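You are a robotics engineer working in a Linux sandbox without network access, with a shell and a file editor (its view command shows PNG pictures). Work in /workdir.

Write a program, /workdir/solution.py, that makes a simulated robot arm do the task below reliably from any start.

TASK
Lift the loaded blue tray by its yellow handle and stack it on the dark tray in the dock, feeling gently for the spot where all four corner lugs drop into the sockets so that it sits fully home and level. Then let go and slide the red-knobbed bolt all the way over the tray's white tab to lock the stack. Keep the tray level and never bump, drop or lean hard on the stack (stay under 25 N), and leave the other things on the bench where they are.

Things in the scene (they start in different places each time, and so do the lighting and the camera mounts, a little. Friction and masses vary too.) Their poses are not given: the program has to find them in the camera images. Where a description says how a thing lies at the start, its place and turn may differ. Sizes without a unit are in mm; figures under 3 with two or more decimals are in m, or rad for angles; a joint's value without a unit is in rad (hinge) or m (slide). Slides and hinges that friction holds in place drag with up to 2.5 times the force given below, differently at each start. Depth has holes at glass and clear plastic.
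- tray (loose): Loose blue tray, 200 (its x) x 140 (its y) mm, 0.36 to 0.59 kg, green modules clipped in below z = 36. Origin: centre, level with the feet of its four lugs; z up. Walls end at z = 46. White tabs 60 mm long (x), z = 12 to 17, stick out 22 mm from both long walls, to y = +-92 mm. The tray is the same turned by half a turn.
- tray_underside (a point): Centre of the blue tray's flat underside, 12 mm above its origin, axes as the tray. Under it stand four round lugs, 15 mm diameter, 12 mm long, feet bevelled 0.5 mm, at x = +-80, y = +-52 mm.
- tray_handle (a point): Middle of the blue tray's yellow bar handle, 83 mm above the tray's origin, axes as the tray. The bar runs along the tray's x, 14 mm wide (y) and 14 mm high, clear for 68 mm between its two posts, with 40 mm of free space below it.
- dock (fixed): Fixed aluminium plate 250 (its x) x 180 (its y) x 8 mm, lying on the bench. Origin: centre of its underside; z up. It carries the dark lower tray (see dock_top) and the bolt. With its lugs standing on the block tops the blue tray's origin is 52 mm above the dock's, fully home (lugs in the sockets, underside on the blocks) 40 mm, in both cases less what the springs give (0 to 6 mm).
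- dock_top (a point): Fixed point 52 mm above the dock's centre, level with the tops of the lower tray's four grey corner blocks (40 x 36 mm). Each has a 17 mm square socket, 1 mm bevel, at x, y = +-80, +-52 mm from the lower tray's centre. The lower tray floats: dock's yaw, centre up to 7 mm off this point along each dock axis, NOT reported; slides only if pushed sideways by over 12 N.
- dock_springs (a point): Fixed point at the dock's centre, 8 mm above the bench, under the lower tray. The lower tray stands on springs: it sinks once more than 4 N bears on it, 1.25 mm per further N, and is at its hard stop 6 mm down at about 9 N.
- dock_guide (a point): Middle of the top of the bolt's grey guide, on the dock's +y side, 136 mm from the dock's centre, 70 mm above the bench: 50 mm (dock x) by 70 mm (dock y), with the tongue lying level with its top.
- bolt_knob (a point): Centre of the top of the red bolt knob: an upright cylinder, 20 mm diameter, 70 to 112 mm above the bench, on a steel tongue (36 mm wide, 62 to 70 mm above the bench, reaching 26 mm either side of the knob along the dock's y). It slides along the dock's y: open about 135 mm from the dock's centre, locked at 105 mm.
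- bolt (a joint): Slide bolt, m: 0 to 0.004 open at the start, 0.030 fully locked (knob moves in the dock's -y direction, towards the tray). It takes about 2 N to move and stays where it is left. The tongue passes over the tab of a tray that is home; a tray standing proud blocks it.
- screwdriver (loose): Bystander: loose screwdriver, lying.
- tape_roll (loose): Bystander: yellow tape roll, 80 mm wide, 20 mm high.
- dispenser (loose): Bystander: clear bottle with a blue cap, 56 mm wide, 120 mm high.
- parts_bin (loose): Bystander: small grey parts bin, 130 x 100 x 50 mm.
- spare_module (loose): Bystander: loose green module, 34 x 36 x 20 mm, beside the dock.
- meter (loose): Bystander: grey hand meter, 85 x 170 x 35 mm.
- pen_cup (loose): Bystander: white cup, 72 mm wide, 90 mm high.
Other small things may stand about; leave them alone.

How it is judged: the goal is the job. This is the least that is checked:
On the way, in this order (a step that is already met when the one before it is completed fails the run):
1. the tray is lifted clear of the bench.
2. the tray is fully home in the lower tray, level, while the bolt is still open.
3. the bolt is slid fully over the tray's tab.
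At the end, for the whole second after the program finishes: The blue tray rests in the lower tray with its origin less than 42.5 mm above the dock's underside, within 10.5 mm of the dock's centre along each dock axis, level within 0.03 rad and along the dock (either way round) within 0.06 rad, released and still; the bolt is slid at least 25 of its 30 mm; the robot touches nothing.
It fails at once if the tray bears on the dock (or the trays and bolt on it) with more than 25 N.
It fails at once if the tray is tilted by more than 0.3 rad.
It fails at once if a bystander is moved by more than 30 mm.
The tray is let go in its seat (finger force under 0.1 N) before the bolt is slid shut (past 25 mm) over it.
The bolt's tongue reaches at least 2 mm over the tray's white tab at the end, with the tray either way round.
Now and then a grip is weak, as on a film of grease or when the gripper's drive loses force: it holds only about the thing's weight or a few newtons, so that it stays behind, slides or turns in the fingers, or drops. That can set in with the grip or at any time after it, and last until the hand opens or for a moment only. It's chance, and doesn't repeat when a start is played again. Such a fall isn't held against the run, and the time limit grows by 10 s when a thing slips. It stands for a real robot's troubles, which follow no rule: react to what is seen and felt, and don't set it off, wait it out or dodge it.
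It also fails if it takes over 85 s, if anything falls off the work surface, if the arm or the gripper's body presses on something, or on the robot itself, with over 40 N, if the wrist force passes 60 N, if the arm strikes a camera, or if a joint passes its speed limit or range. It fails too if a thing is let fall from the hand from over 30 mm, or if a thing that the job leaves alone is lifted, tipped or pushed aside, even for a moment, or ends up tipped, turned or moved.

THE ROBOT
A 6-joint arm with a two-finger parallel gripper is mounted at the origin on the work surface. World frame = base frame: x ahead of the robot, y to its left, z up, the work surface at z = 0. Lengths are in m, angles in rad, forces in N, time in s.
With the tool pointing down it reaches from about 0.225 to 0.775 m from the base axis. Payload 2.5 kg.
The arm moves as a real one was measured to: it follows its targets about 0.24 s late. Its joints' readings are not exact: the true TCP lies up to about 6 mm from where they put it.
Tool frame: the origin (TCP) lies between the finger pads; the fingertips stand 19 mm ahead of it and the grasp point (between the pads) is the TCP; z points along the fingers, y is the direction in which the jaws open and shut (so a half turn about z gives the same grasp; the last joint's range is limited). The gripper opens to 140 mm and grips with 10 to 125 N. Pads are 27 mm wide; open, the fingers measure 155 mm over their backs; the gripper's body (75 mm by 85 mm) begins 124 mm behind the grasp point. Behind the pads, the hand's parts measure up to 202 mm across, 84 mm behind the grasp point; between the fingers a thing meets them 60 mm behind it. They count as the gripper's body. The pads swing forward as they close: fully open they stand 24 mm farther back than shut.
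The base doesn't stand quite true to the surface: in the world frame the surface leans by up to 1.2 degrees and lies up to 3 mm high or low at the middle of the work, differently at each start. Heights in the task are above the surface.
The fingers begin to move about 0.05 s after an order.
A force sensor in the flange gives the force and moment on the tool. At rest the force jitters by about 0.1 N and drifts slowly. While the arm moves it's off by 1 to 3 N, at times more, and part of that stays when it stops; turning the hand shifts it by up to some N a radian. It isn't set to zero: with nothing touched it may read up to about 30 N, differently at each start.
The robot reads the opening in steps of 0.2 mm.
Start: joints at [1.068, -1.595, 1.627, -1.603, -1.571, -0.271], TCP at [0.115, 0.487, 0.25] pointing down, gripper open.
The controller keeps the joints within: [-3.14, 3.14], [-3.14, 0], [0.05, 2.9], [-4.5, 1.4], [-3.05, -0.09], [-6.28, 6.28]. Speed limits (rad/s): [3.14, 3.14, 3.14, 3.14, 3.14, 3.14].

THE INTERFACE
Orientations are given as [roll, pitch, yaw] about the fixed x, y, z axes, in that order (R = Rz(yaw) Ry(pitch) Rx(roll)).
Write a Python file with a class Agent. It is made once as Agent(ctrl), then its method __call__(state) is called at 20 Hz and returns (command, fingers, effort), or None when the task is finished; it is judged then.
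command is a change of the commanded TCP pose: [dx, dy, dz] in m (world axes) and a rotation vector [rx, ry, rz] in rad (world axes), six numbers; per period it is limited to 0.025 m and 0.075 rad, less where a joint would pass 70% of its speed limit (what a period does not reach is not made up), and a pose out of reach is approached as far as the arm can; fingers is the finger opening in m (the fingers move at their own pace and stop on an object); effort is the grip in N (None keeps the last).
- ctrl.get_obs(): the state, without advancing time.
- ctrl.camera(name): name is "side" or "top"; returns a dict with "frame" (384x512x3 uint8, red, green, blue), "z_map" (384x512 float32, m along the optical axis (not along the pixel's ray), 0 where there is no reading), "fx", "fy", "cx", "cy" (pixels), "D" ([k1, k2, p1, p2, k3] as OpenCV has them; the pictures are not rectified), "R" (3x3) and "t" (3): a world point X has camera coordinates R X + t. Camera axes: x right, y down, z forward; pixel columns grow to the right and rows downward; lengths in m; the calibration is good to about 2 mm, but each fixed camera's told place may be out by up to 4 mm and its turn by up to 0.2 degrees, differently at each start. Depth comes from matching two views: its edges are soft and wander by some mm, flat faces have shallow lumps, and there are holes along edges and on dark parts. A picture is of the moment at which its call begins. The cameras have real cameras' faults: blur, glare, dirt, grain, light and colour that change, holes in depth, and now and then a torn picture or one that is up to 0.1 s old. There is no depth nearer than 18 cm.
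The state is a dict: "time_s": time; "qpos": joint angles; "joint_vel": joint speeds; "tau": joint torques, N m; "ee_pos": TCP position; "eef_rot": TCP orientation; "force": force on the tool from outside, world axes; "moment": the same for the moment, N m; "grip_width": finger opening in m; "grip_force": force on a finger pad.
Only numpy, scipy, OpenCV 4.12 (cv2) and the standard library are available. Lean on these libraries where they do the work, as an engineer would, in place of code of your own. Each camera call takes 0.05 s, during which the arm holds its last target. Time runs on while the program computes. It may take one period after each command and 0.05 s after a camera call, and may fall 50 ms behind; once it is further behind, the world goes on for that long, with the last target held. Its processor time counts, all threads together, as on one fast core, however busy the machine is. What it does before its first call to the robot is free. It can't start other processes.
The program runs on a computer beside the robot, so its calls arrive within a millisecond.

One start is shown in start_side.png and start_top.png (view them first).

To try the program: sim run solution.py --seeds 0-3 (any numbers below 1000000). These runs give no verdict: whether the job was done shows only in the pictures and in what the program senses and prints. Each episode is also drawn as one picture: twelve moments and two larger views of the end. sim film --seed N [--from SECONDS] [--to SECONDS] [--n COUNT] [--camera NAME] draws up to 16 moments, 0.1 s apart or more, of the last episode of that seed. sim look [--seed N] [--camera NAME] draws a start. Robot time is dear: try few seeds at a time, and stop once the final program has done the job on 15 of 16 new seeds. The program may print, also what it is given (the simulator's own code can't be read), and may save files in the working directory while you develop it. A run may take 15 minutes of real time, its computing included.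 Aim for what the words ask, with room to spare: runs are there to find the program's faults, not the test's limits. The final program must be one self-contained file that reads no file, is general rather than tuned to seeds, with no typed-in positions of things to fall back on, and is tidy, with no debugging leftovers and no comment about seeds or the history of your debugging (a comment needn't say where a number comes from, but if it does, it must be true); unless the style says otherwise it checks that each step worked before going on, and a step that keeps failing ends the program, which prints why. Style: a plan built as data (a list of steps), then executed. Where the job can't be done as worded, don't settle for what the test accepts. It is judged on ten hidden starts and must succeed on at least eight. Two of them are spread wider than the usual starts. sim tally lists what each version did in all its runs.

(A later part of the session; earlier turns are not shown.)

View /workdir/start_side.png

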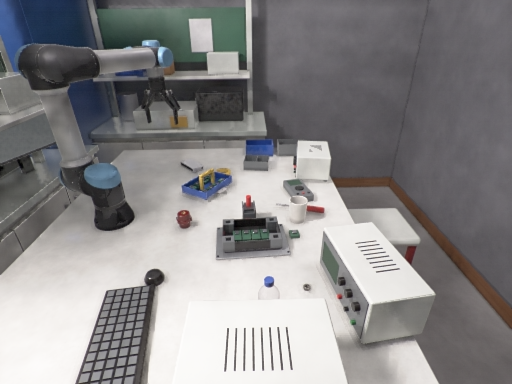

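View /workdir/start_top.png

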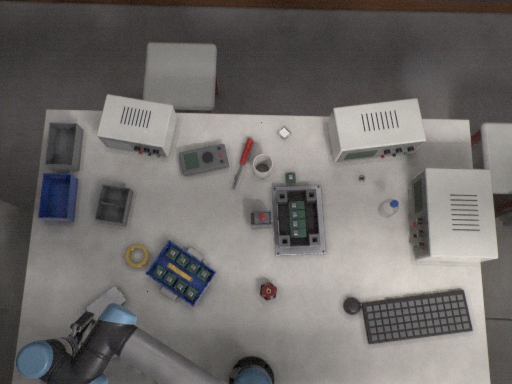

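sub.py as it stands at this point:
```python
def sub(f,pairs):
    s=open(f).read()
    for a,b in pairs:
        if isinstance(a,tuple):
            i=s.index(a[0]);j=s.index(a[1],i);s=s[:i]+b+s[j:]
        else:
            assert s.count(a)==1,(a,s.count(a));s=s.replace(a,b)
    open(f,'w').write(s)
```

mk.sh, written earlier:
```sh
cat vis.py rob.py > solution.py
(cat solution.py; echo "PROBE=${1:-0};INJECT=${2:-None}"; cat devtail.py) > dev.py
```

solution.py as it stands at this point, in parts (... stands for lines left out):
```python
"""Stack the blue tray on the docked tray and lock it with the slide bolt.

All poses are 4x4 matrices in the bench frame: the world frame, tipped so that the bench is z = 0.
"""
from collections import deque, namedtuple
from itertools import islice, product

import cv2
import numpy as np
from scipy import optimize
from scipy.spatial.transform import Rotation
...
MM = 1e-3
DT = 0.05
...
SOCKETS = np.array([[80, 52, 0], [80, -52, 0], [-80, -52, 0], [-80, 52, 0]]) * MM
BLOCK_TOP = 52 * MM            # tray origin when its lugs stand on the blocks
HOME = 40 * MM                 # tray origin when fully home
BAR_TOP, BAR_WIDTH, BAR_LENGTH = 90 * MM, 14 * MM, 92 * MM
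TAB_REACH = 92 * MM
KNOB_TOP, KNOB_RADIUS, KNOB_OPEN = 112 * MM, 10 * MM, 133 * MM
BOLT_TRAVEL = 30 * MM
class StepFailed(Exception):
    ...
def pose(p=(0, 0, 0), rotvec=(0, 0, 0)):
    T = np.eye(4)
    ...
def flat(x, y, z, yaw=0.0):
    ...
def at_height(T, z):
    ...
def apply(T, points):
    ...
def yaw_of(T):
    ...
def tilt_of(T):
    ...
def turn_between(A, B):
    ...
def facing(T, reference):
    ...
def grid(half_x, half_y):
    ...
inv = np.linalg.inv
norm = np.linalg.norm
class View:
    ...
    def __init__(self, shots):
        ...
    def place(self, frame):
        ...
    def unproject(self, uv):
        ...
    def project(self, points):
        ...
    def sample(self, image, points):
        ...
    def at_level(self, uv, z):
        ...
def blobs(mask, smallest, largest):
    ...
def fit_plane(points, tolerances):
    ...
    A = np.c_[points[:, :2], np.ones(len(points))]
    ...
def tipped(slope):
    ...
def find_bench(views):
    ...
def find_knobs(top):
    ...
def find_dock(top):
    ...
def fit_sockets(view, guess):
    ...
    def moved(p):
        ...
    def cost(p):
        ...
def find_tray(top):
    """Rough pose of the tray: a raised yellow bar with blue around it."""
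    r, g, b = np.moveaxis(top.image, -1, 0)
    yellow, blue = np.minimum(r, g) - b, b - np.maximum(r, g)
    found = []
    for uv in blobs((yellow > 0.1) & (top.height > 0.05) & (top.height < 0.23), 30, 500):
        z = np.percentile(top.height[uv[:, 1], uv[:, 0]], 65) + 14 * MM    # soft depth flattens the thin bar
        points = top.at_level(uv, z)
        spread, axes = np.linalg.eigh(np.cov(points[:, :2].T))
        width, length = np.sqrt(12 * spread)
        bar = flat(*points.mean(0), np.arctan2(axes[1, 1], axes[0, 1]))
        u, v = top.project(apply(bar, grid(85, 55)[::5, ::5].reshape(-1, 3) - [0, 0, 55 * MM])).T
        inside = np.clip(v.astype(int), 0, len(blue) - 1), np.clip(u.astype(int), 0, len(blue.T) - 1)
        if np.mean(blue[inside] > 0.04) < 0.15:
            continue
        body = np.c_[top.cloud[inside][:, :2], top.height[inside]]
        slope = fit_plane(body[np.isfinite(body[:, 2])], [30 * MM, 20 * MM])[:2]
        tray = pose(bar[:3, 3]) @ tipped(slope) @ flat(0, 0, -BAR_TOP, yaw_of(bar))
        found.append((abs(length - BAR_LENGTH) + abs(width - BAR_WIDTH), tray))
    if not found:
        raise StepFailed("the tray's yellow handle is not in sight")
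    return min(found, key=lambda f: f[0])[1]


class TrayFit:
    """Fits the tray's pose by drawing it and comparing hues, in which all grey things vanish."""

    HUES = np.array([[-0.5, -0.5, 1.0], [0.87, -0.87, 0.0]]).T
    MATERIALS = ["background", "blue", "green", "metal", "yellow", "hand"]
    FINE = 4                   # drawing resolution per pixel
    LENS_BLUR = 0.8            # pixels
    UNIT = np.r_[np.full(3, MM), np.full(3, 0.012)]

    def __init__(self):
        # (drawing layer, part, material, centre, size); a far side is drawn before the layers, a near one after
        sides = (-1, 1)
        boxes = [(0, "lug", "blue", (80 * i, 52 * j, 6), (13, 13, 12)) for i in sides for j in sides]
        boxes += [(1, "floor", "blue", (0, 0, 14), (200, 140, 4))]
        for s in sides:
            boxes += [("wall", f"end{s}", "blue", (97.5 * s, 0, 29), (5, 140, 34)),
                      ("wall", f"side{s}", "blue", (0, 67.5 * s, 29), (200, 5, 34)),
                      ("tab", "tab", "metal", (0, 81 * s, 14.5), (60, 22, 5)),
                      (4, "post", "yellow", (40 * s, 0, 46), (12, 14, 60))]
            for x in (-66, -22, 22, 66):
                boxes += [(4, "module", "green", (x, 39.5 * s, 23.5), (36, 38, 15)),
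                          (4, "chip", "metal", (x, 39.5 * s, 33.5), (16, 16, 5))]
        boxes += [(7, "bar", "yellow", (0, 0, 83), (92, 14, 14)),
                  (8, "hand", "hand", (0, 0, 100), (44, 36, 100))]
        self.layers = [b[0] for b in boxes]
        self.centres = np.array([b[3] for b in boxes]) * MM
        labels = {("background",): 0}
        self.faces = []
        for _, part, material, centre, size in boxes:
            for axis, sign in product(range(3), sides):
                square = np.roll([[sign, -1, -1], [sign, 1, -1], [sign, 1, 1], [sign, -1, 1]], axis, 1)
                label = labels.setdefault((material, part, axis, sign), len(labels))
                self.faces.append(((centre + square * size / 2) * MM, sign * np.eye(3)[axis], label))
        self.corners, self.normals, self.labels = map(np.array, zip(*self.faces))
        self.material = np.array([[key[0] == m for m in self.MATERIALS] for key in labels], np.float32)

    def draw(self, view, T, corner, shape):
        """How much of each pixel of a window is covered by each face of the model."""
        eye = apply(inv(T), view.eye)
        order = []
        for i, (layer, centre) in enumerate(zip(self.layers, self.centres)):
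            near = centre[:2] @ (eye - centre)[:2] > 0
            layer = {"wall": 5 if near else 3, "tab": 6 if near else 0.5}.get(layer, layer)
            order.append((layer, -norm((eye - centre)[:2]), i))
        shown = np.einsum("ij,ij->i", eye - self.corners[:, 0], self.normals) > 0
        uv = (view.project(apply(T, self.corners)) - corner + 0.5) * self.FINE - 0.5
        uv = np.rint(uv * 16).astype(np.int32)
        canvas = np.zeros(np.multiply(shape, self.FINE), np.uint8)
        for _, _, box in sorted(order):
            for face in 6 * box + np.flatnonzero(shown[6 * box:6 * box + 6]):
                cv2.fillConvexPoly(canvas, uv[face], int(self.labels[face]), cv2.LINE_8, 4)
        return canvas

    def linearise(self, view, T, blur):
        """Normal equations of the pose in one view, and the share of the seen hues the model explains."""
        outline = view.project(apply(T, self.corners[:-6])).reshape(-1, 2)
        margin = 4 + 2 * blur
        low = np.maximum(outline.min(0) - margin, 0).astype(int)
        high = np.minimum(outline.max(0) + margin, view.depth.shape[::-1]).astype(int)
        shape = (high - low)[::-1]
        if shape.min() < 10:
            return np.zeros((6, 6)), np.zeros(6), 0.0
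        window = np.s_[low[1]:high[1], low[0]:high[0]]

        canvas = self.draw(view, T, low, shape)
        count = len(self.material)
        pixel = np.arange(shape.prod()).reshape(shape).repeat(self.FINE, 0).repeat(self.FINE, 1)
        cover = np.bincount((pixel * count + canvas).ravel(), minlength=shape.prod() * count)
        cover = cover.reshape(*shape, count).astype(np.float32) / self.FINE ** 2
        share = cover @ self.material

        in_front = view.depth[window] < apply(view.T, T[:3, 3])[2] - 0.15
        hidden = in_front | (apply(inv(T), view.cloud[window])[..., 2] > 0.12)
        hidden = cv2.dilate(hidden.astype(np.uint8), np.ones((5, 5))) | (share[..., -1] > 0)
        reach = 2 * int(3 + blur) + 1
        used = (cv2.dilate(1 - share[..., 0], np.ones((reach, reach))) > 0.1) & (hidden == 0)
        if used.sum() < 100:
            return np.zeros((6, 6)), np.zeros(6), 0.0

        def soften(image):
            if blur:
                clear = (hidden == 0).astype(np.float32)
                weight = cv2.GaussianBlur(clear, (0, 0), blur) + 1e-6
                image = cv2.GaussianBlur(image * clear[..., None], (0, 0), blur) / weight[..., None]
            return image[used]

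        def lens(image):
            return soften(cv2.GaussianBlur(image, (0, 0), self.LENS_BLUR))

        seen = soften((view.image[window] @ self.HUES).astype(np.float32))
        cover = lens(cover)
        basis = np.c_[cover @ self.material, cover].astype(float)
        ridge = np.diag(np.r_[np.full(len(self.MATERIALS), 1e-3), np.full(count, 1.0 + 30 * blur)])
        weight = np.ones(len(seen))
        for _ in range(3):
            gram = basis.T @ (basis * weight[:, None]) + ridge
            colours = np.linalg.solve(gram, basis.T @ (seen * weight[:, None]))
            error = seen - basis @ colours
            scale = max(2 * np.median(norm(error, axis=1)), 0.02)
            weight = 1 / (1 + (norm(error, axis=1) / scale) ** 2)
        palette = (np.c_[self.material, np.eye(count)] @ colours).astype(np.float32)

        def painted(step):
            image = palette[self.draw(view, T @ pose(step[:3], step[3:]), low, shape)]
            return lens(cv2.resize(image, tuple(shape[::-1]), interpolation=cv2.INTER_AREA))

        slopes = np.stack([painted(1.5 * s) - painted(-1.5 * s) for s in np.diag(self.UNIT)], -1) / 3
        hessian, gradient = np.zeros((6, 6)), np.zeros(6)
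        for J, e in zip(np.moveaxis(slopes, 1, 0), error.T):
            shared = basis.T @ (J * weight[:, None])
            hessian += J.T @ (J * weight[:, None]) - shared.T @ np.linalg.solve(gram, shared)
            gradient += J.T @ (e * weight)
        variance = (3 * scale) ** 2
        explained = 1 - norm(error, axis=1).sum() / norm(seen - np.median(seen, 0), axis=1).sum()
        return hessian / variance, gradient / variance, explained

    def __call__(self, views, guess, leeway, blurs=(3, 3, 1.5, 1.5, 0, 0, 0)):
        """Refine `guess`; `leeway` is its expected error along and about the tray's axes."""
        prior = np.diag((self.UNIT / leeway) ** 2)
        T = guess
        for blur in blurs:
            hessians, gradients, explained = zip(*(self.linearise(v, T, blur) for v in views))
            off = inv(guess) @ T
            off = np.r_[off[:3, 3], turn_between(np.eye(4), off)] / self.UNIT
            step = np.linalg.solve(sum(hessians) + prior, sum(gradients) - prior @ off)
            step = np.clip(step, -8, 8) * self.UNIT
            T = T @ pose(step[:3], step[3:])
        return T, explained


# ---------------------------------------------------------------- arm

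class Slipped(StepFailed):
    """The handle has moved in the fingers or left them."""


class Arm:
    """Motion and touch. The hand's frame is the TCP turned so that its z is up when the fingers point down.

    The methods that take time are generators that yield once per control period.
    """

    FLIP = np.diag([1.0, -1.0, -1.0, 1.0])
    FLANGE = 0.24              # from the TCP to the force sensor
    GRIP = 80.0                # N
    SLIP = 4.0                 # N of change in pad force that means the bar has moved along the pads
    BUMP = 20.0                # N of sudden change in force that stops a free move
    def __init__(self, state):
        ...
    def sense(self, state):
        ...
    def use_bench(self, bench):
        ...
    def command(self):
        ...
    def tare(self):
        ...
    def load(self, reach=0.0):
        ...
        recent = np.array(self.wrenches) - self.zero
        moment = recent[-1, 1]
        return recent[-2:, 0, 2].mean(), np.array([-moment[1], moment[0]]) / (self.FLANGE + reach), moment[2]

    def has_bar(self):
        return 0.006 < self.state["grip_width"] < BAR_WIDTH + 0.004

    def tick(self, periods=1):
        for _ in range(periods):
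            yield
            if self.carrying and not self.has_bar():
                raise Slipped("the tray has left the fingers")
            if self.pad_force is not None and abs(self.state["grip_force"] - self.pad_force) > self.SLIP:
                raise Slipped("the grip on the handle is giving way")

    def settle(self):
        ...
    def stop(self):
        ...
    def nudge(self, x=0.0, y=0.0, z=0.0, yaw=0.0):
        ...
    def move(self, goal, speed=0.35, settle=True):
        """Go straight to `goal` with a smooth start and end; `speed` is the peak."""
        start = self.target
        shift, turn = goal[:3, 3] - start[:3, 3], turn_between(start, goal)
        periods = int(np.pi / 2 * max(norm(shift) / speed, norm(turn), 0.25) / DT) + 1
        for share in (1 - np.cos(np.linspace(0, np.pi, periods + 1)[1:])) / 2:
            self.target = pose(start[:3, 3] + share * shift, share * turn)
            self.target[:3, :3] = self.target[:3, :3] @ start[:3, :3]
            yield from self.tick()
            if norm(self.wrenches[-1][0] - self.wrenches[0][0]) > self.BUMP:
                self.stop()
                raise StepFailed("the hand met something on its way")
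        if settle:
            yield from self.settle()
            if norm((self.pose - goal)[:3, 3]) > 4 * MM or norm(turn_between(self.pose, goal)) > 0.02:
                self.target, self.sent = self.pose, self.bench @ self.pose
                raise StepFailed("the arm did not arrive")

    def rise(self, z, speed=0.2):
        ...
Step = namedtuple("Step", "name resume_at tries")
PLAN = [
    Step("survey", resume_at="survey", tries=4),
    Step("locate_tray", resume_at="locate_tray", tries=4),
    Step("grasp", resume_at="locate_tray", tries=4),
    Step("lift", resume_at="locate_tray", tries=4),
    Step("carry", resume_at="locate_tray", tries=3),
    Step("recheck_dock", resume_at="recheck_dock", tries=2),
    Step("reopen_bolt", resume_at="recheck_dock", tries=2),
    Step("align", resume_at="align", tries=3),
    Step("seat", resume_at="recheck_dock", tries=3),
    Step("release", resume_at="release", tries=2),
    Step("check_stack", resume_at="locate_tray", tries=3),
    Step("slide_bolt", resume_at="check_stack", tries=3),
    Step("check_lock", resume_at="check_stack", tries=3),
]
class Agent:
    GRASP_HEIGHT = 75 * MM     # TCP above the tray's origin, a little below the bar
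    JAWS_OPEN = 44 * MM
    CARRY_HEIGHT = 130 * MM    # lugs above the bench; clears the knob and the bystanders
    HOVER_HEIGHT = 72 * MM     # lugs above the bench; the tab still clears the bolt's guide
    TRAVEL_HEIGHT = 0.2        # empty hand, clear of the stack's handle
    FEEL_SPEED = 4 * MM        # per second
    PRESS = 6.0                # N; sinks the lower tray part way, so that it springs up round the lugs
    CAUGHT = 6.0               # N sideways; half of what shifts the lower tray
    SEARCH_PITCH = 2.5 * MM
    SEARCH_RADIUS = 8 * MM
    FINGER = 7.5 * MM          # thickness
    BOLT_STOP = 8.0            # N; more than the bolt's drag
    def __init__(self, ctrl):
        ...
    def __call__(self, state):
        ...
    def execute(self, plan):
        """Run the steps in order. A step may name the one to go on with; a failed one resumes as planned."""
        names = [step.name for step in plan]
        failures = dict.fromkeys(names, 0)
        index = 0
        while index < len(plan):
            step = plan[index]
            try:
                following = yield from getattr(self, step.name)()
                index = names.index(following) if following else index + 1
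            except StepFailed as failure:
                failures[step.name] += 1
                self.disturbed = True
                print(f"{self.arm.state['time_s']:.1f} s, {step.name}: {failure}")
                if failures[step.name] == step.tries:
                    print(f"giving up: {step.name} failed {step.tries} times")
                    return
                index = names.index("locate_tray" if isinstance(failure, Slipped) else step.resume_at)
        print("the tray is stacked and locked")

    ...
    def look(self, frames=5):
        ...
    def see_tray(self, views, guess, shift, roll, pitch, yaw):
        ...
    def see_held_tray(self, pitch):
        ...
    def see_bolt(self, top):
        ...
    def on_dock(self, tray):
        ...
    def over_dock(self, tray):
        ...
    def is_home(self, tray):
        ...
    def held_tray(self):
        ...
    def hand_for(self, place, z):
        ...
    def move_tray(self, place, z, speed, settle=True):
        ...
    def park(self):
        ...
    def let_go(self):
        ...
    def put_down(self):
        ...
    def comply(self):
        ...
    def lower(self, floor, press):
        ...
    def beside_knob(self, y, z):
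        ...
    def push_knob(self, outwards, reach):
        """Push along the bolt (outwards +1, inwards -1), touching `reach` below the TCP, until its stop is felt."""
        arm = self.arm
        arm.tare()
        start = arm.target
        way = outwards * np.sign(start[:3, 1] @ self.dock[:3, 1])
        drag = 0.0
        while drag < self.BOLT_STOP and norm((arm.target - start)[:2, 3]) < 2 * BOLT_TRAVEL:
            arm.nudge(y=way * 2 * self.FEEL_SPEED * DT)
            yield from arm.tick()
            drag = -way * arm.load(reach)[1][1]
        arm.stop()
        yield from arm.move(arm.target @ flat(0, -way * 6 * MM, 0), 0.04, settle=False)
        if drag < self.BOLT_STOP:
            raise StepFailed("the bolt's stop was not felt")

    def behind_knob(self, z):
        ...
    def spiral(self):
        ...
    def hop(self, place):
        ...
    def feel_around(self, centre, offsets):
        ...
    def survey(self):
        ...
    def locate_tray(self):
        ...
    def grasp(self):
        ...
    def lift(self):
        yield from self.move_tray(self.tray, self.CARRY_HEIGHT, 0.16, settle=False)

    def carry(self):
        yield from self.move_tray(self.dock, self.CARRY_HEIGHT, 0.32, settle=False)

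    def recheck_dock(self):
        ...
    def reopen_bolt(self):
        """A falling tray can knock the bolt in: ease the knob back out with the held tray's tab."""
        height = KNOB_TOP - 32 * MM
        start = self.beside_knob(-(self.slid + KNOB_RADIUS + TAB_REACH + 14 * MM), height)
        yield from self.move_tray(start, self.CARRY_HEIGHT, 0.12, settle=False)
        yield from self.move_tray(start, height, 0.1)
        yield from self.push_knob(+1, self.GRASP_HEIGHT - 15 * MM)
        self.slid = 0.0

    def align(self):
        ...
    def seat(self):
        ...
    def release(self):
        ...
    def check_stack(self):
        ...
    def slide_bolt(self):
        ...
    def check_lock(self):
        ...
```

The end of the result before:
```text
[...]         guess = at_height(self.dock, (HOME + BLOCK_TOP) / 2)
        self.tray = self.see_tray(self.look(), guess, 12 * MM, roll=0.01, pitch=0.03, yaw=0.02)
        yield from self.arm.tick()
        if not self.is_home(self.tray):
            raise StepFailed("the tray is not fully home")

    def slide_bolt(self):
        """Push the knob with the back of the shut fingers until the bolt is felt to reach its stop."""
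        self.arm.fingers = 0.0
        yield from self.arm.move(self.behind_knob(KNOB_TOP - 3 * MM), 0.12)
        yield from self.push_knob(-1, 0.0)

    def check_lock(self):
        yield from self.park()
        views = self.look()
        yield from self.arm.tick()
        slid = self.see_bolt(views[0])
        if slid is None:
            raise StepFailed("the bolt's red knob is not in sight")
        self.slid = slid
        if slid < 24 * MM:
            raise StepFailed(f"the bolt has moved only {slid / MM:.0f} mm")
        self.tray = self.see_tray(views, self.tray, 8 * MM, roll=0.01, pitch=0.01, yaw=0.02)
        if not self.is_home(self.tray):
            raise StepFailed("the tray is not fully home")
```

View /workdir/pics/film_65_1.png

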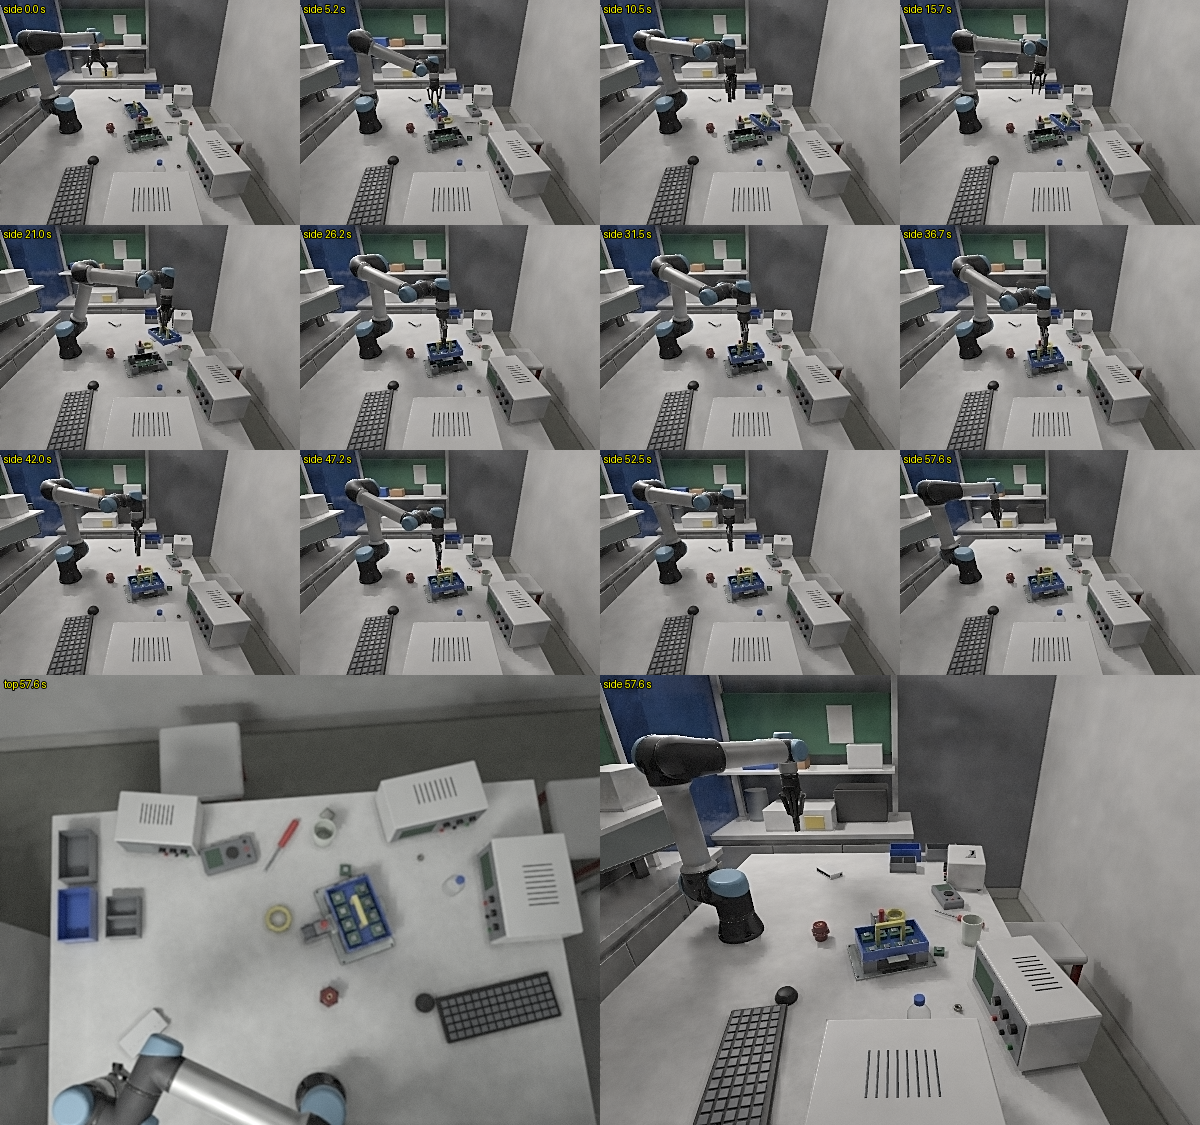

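```bash
cd /workdir; python3 - <<'E'
import pickle,glob,numpy as np
np.set_printoptions(precision=2,suppress=True)
for f in glob.glob('data/log*.pkl'):
    log=pickle.load(open(f,'rb'))[0];r={}
    for l in log:r[l['ph']]=np.maximum(r.get(l['ph'],0),abs(l['joint_vel'])/3.14)
    q=np.array([l['qpos'] for l in log])
    print(f,{k:(int(v.argmax()),round(float(v.max()),2)) for k,v in r.items() if v.max()>.4},q[:,5].min().round(1),q[:,5].max().round(1),q[:,2].min().round(2))
E
```

```text
data/log23696.pkl {'put_down': (0, 0.45)} -0.8 0.2 1.59
data/log32319.pkl {'carry': (5, 0.45), 'put_down': (5, 0.67)} -3.8 -0.3 1.26
data/log5432.pkl {'grasp': (5, 0.61), 'put_down': (0, 0.42), 'check_lock': (5, 0.66)} -3.7 0.1 1.5
data/log15497.pkl {'grasp': (5, 0.46), 'check_lock': (5, 0.65)} -3.5 -0.3 1.47
data/log3732.pkl {} -0.6 -0.3 1.63
data/log49023.pkl {'carry': (5, 0.43), 'check_lock': (5, 0.64)} -3.4 -0.3 1.35
data/log34898.pkl {} -0.6 0.0 1.53
data/log8856.pkl {'grasp': (5, 0.52), 'put_down': (5, 0.65)} -3.8 -0.3 1.43
data/log14129.pkl {'check_lock': (0, 0.41)} -1.0 -0.3 1.57
data/log23865.pkl {} -0.5 0.0 1.31
data/log66178.pkl {'carry': (5, 0.47), 'put_down': (5, 0.63)} -3.5 -0.3 1.31
data/log21083.pkl {'carry': (5, 0.47), 'check_lock': (5, 0.62)} -3.5 -0.3 1.55
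```

```bash
cd /workdir; python3 - <<'E'
from sub import sub
sub('rob.py',[
('''        periods = int(np.pi / 2 * max(norm(shift) / speed, norm(turn), 0.25) / DT) + 1
''','''        swing = np.angle(complex(*goal[:2, 3]) / complex(*start[:2, 3]))
        at_peak = max(norm(shift) / speed, norm(turn) / self.TURN_SPEED,
                      abs(swing - turn[2]) / self.WRIST_SPEED, 0.25)
        periods = int(np.pi / 2 * at_peak / DT) + 1
'''),
('''    GRIP = 80.0 ''','''    TURN_SPEED = 1.0           # rad/s of the hand
    WRIST_SPEED = 1.4          # rad/s of the last joint, which also undoes the base's swing
    GRIP = 80.0 '''),
('''self.CARRY_HEIGHT, 0.16, settle=False)
''','''self.CARRY_HEIGHT, 0.16, settle=False)
        if self.held_tray()[2, 3] < self.CARRY_HEIGHT - 25 * MM:
            raise StepFailed("the tray has not come up")
'''),
("self.CARRY_HEIGHT, 0.32, settle=False)","self.CARRY_HEIGHT, 0.32)"),
('''    def tick(self, periods=1):
''','''    def tick(self, periods=1):
        """Let time pass, watching the grip while the tray is in hand."""
'''),
('''        print("the tray is stacked and locked")''','''        print(f"stacked and locked: tray {self.tray[2, 3] / MM:.1f} mm above the bench, "
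              f"bolt slid {self.slid / MM:.1f} mm")'''),
('''        """Push along the bolt (outwards +1, inwards -1), touching `reach` below the TCP, until its stop is felt."""''','''        """Push the knob outwards (+1) or inwards (-1), `reach` below the TCP, until the stop is felt."""'''),
('''        yield from self.move_tray(start, height, 0.1)
''','''        yield from self.move_tray(start, height, 0.1)
'''),
])
sub('vis.py',[("        # (drawing layer, part, material, centre, size); a far side is drawn before the layers, a near one after\n","        # (drawing layer, part, material, centre, size); the layer of a wall or tab depends on the viewpoint\n"),
('"""How much of each pixel of a window is covered by each face of the model."""','"""A supersampled picture of the model\'s face labels, in the window at `corner`."""'),
("        return T, explained\n","        return T, explained\n"),
("All poses are 4x4 matrices in the bench frame: the world frame, tipped so that the bench is z = 0.","PLAN lists the steps and Agent executes them. Poses are 4x4 matrices in the bench frame:\nthe world frame, tipped so that the bench is z = 0."),
('''        boxes += [(7, "bar", "yellow", (0, 0, 83), (92, 14, 14)),
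                  (8, "hand", "hand", (0, 0, 100), (44, 36, 100))]''','''        boxes += [(7, "bar", "yellow", (0, 0, 83), (92, 14, 14)),
                  (8, "hand", "hand", (0, 0, 100), (44, 36, 100))]      # masks where the fingers may be''')])
E
sh mk.sh; sim run solution.py --seeds 100-107 | grep -v -e printed -e drawn
```

```text
seed 100: ran (39.83 s, 1.88 s of it while the program computed)
  peaks (forces smoothed over 0.04 s; joint_speed as a share of its limit): {'wrist_N': 8.66, 'joint_speed': 0.5}
    stacked and locked: tray 38.1 mm above the bench, bolt slid 25.7 mm
seed 101: ran (50.09 s, 2.59 s of it while the program computed)
  peaks (forces smoothed over 0.04 s; joint_speed as a share of its limit): {'wrist_N': 11.64, 'joint_speed': 0.43}
    7.5 s, lift: the grip on the handle is giving way
    7.7 s, while putting it down: the tray has left the fingers
    stacked and locked: tray 36.8 mm above the bench, bolt slid 26.5 mm
seed 102: ran (39.31 s, 1.76 s of it while the program computed)
  peaks (forces smoothed over 0.04 s; joint_speed as a share of its limit): {'wrist_N': 10.03, 'joint_speed': 0.48}
    stacked and locked: tray 39.6 mm above the bench, bolt slid 29.5 mm
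seed 103: ran (39.23 s, 1.68 s of it while the program computed)
  peaks (forces smoothed over 0.04 s; joint_speed as a share of its limit): {'wrist_N': 11.48, 'joint_speed': 0.47}
    stacked and locked: tray 39.2 mm above the bench, bolt slid 28.2 mm
seed 104: ran (37.99 s, 1.69 s of it while the program computed)
  peaks (forces smoothed over 0.04 s; joint_speed as a share of its limit): {'wrist_N': 8.65, 'joint_speed': 0.35}
    stacked and locked: tray 37.2 mm above the bench, bolt slid 29.4 mm
seed 105: ran (40.32 s, 1.82 s of it while the program computed)
  peaks (forces smoothed over 0.04 s; joint_speed as a share of its limit): {'wrist_N': 9.88, 'joint_speed': 0.49}
    stacked and locked: tray 38.7 mm above the bench, bolt slid 28.0 mm
seed 106: ran (38.33 s, 1.63 s of it while the program computed)
  peaks (forces smoothed over 0.04 s; joint_speed as a share of its limit): {'wrist_N': 11.27, 'joint_speed': 0.44}
    stacked and locked: tray 39.3 mm above the bench, bolt slid 28.2 mm
seed 107: ran (38.02 s, 1.72 s of it while the program computed)
  peaks (forces smoothed over 0.04 s; joint_speed as a share of its limit): {'wrist_N': 10.86, 'joint_speed': 0.48}
    stacked and locked: tray 40.0 mm above the bench, bolt slid 28.5 mm
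8 run
```

```bash
cd /workdir; sim run solution.py --seeds 108-115 | grep -v -e printed -e drawn; python3 - <<'E'
import cv2,glob,numpy as np
ims=[]
for s in range(100,116):
    f=glob.glob('pics/film_*_%d.png'%s)[0];im=cv2.imread(f)
    t=im[675+130:675+370,130:450];sd=im[675+190:675+350,600+190:600+403]
    x=np.hstack([t,cv2.resize(sd,(320,240),interpolation=cv2.INTER_CUBIC)]);cv2.putText(x,str(s),(4,16),0,.6,(0,255,255),2);ims.append(x)
ims+=[ims[0]*0]*2
cv2.imwrite('a.png',np.vstack([np.hstack(ims[i:i+3]) for i in range(0,18,3)]))
E
sim tally | tail -8
```

View /workdir/a.png

```text
seed 108: ran (37.68 s, 1.78 s of it while the program computed)
  peaks (forces smoothed over 0.04 s; joint_speed as a share of its limit): {'wrist_N': 8.68, 'joint_speed': 0.37}
    stacked and locked: tray 37.2 mm above the bench, bolt slid 27.6 mm
seed 109: ran (36.89 s, 1.44 s of it while the program computed)
  peaks (forces smoothed over 0.04 s; joint_speed as a share of its limit): {'wrist_N': 8.08, 'joint_speed': 0.47}
    stacked and locked: tray 37.5 mm above the bench, bolt slid 25.9 mm
seed 110: ran (47.78 s, 1.93 s of it while the program computed)
  peaks (forces smoothed over 0.04 s; joint_speed as a share of its limit): {'wrist_N': 10.25, 'joint_speed': 0.42}
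    6.4 s, grasp: no firm grip on the handle
    stacked and locked: tray 38.3 mm above the bench, bolt slid 27.5 mm
seed 111: ran (36.23 s, 1.53 s of it while the program computed)
  peaks (forces smoothed over 0.04 s; joint_speed as a share of its limit): {'wrist_N': 10.13, 'joint_speed': 0.32}
    stacked and locked: tray 39.3 mm above the bench, bolt slid 28.7 mm
seed 112: ran (39.68 s, 1.53 s of it while the program computed)
  peaks (forces smoothed over 0.04 s; joint_speed as a share of its limit): {'wrist_N': 8.11, 'joint_speed': 0.47}
    stacked and locked: tray 38.6 mm above the bench, bolt slid 29.9 mm
seed 113: ran (38.68 s, 1.83 s of it while the program computed)
  peaks (forces smoothed over 0.04 s; joint_speed as a share of its limit): {'wrist_N': 12.05, 'joint_speed': 0.41}
    stacked and locked: tray 37.5 mm above the bench, bolt slid 28.4 mm
seed 114: ran (38.86 s, 1.61 s of it while the program computed)
  peaks (forces smoothed over 0.04 s; joint_speed as a share of its limit): {'wrist_N': 11.0, 'joint_speed': 0.5}
    stacked and locked: tray 37.8 mm above the bench, bolt slid 29.4 mm
seed 115: ran (36.61 s, 1.76 s of it while the program computed)
  peaks (forces smoothed over 0.04 s; joint_speed as a share of its limit): {'wrist_N': 8.96, 'joint_speed': 0.31}
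    stacked and locked: tray 39.8 mm above the bench, bolt slid 29.2 mm
8 run
version 17, dev.py: 2 runs, on seeds 1,7; peak wrist force 8 N, highest fall 97 mm, largest shift of a thing to be left alone 85 mm
version 18, dev.py: 1 runs, on seeds 7; peak wrist force 4 N, highest fall 18 mm, largest shift of a thing to be left alone 0 mm
version 19, dev.py: 1 runs, on seeds 1; peak wrist force 7 N, highest fall 14 mm, largest shift of a thing to be left alone 0 mm
version 20, dev.py: 1 runs, on seeds 2; peak wrist force 8 N, highest fall 23 mm, largest shift of a thing to be left alone 0 mm
version 21, dev.py: 1 runs, on seeds 1; peak wrist force 10 N, highest fall 19 mm, largest shift of a thing to be left alone 76 mm
version 22, dev.py: 1 runs, on seeds 1; peak wrist force 10 N, highest fall 15 mm, largest shift of a thing to be left alone 0 mm
version 23, dev.py: 1 runs, on seeds 2; peak wrist force 9 N, highest fall 28 mm, largest shift of a thing to be left alone 0 mm
version 24, solution.py as it stands: 16 runs, on seeds 100-115; peak wrist force 12 N, highest fall 0 mm, largest shift of a thing to be left alone 0 mm
```

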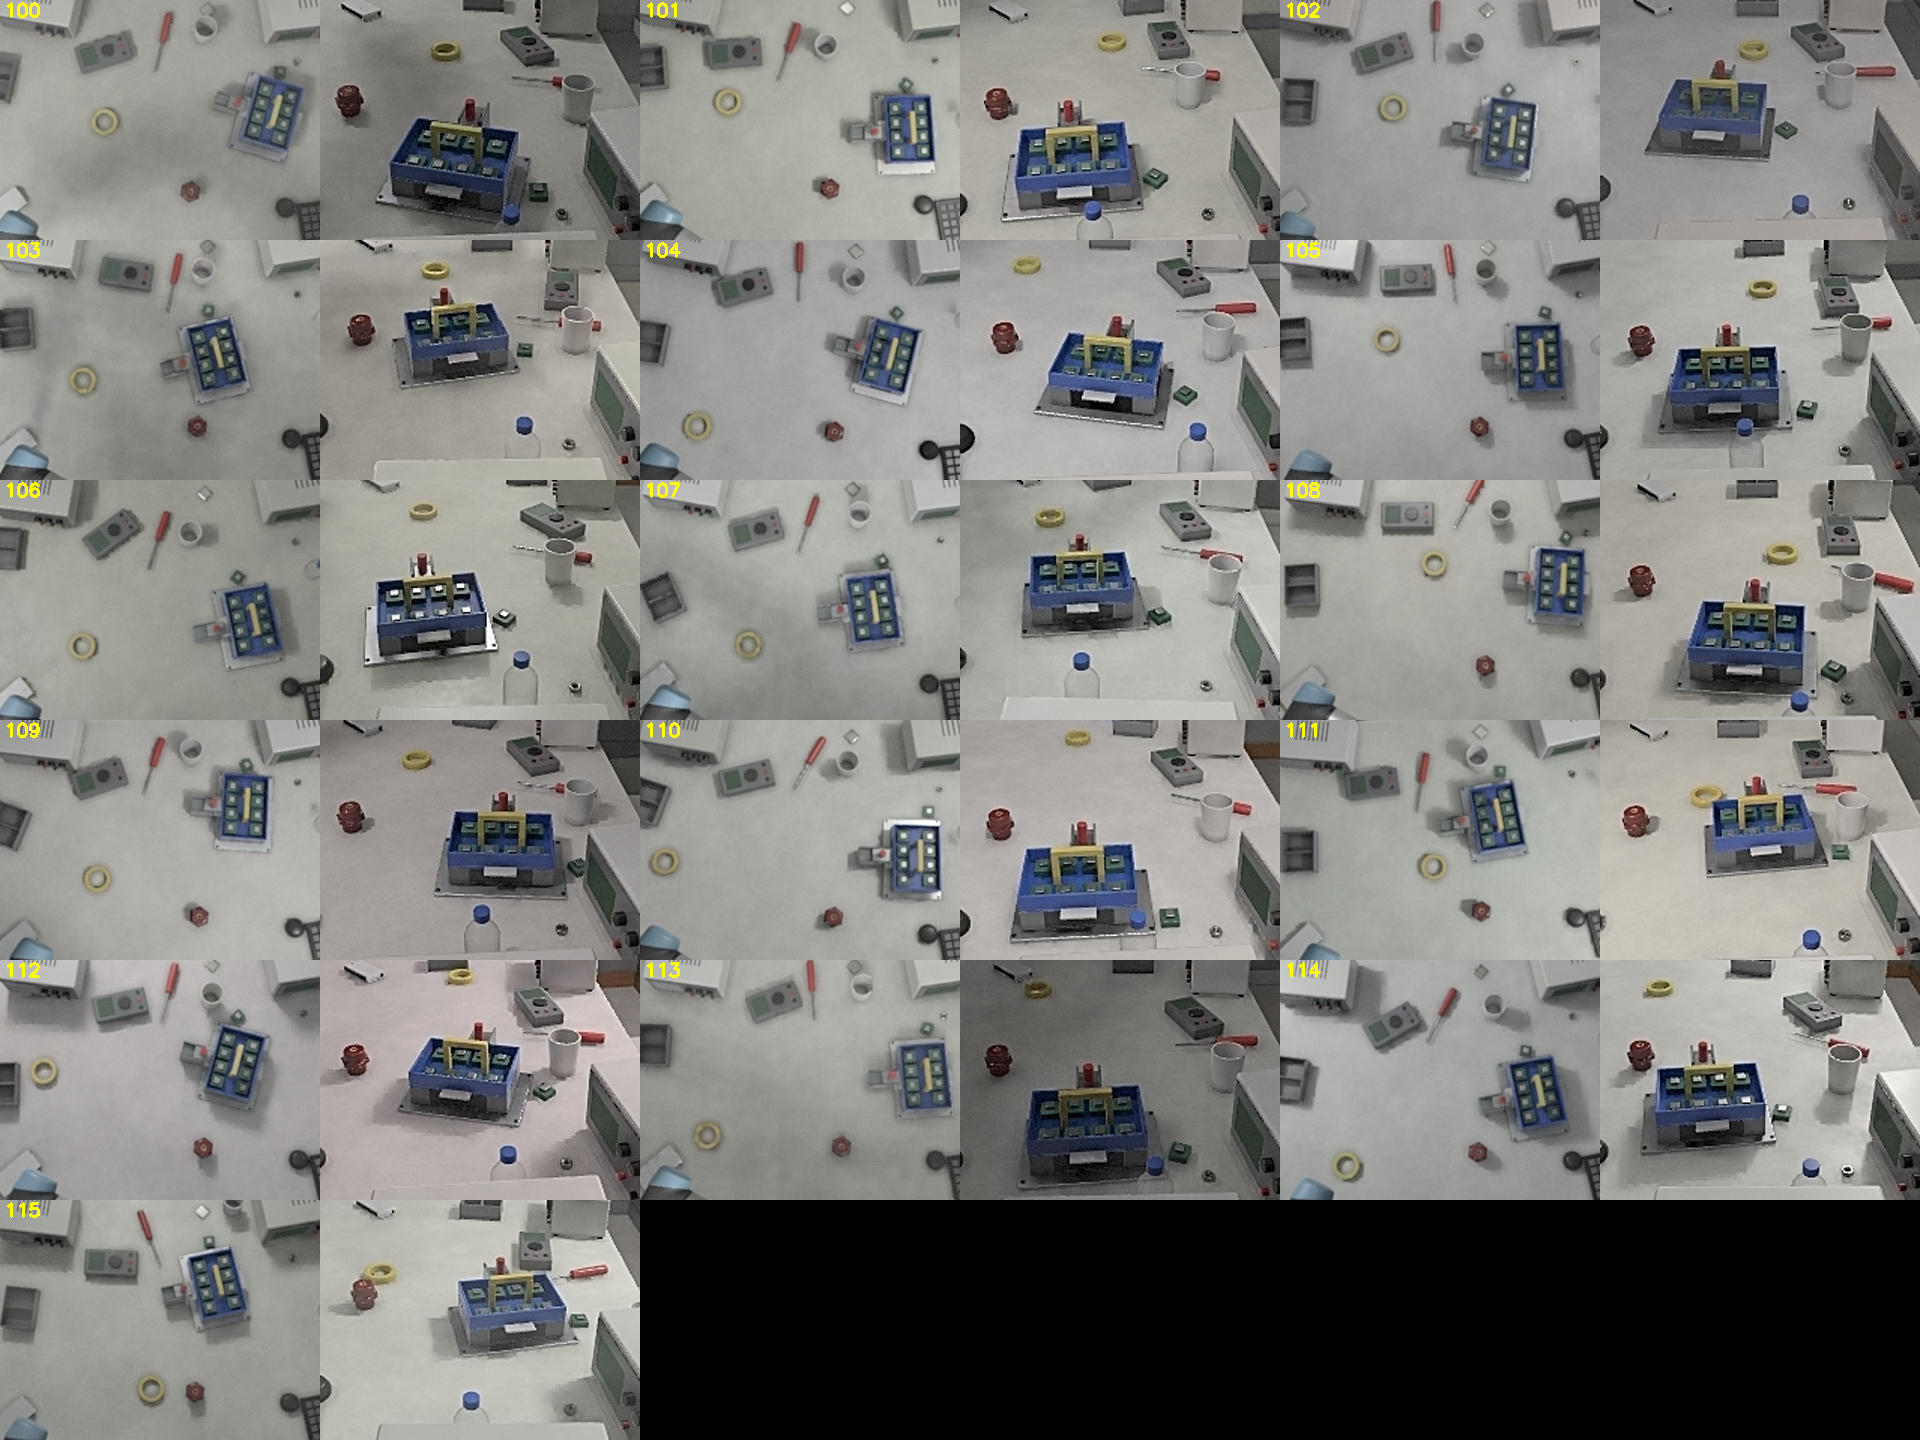

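```bash
cd /workdir; mkdir -p dev; mv data per.py ex1.py grab.py rec.py pl.py lp.py t?.py v.py v2.py vis.py rob.py dev.py devtail.py sub.py mk.sh a.png b.png m_*.png z_*.png dev/; rm -rf __pycache__; sim tally; grep -n -i -E "seed|debug|open\(|pickle|import " solution.py; wc -l solution.py; python3 - <<'E'
import re,collections
s=open('/workdir/solution.py').read();c=collections.Counter(re.findall(r'\w+',s))
print('unused:',[n for n in re.findall(r'def (\w+)',s)+re.findall(r'\b[A-Z_]{3,}\b',s) if c[n]==1])
E
ls
```

```text
versions 1-12: 55 runs
version 13, dev.py: 1 runs, on seeds 8; peak wrist force 12 N, highest fall 59 mm, largest shift of a thing to be left alone 0 mm
version 14, dev.py: 1 runs, on seeds 9; peak wrist force 10 N, highest fall 47 mm, largest shift of a thing to be left alone 0 mm
version 15, dev.py: 1 runs, on seeds 10; peak wrist force 9 N, highest fall 8 mm, largest shift of a thing to be left alone 0 mm
version 16, dev.py: 1 runs, on seeds 11; peak wrist force 10 N, highest fall 0 mm, largest shift of a thing to be left alone 0 mm
version 17, dev.py: 2 runs, on seeds 1,7; peak wrist force 8 N, highest fall 97 mm, largest shift of a thing to be left alone 85 mm
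version 18, dev.py: 1 runs, on seeds 7; peak wrist force 4 N, highest fall 18 mm, largest shift of a thing to be left alone 0 mm
version 19, dev.py: 1 runs, on seeds 1; peak wrist force 7 N, highest fall 14 mm, largest shift of a thing to be left alone 0 mm
version 20, dev.py: 1 runs, on seeds 2; peak wrist force 8 N, highest fall 23 mm, largest shift of a thing to be left alone 0 mm
version 21, dev.py: 1 runs, on seeds 1; peak wrist force 10 N, highest fall 19 mm, largest shift of a thing to be left alone 76 mm
version 22, dev.py: 1 runs, on seeds 1; peak wrist force 10 N, highest fall 15 mm, largest shift of a thing to be left alone 0 mm
version 23, dev.py: 1 runs, on seeds 2; peak wrist force 9 N, highest fall 28 mm, largest shift of a thing to be left alone 0 mm
version 24, solution.py as it stands: 16 runs, on seeds 100-115; peak wrist force 12 N, highest fall 0 mm, largest shift of a thing to be left alone 0 mm
6:from collections import deque, namedtuple
7:from itertools import islice, product
9:import cv2
10:import numpy as np
11:from scipy import optimize
12:from scipy.spatial.transform import Rotation
910 solution.py
unused: ['INTER_CUBIC', 'BORDER_REPLICATE', 'CC_STAT_AREA', 'INTER_AREA']
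dev
pics
solution.py
start_side.png
start_top.png
```

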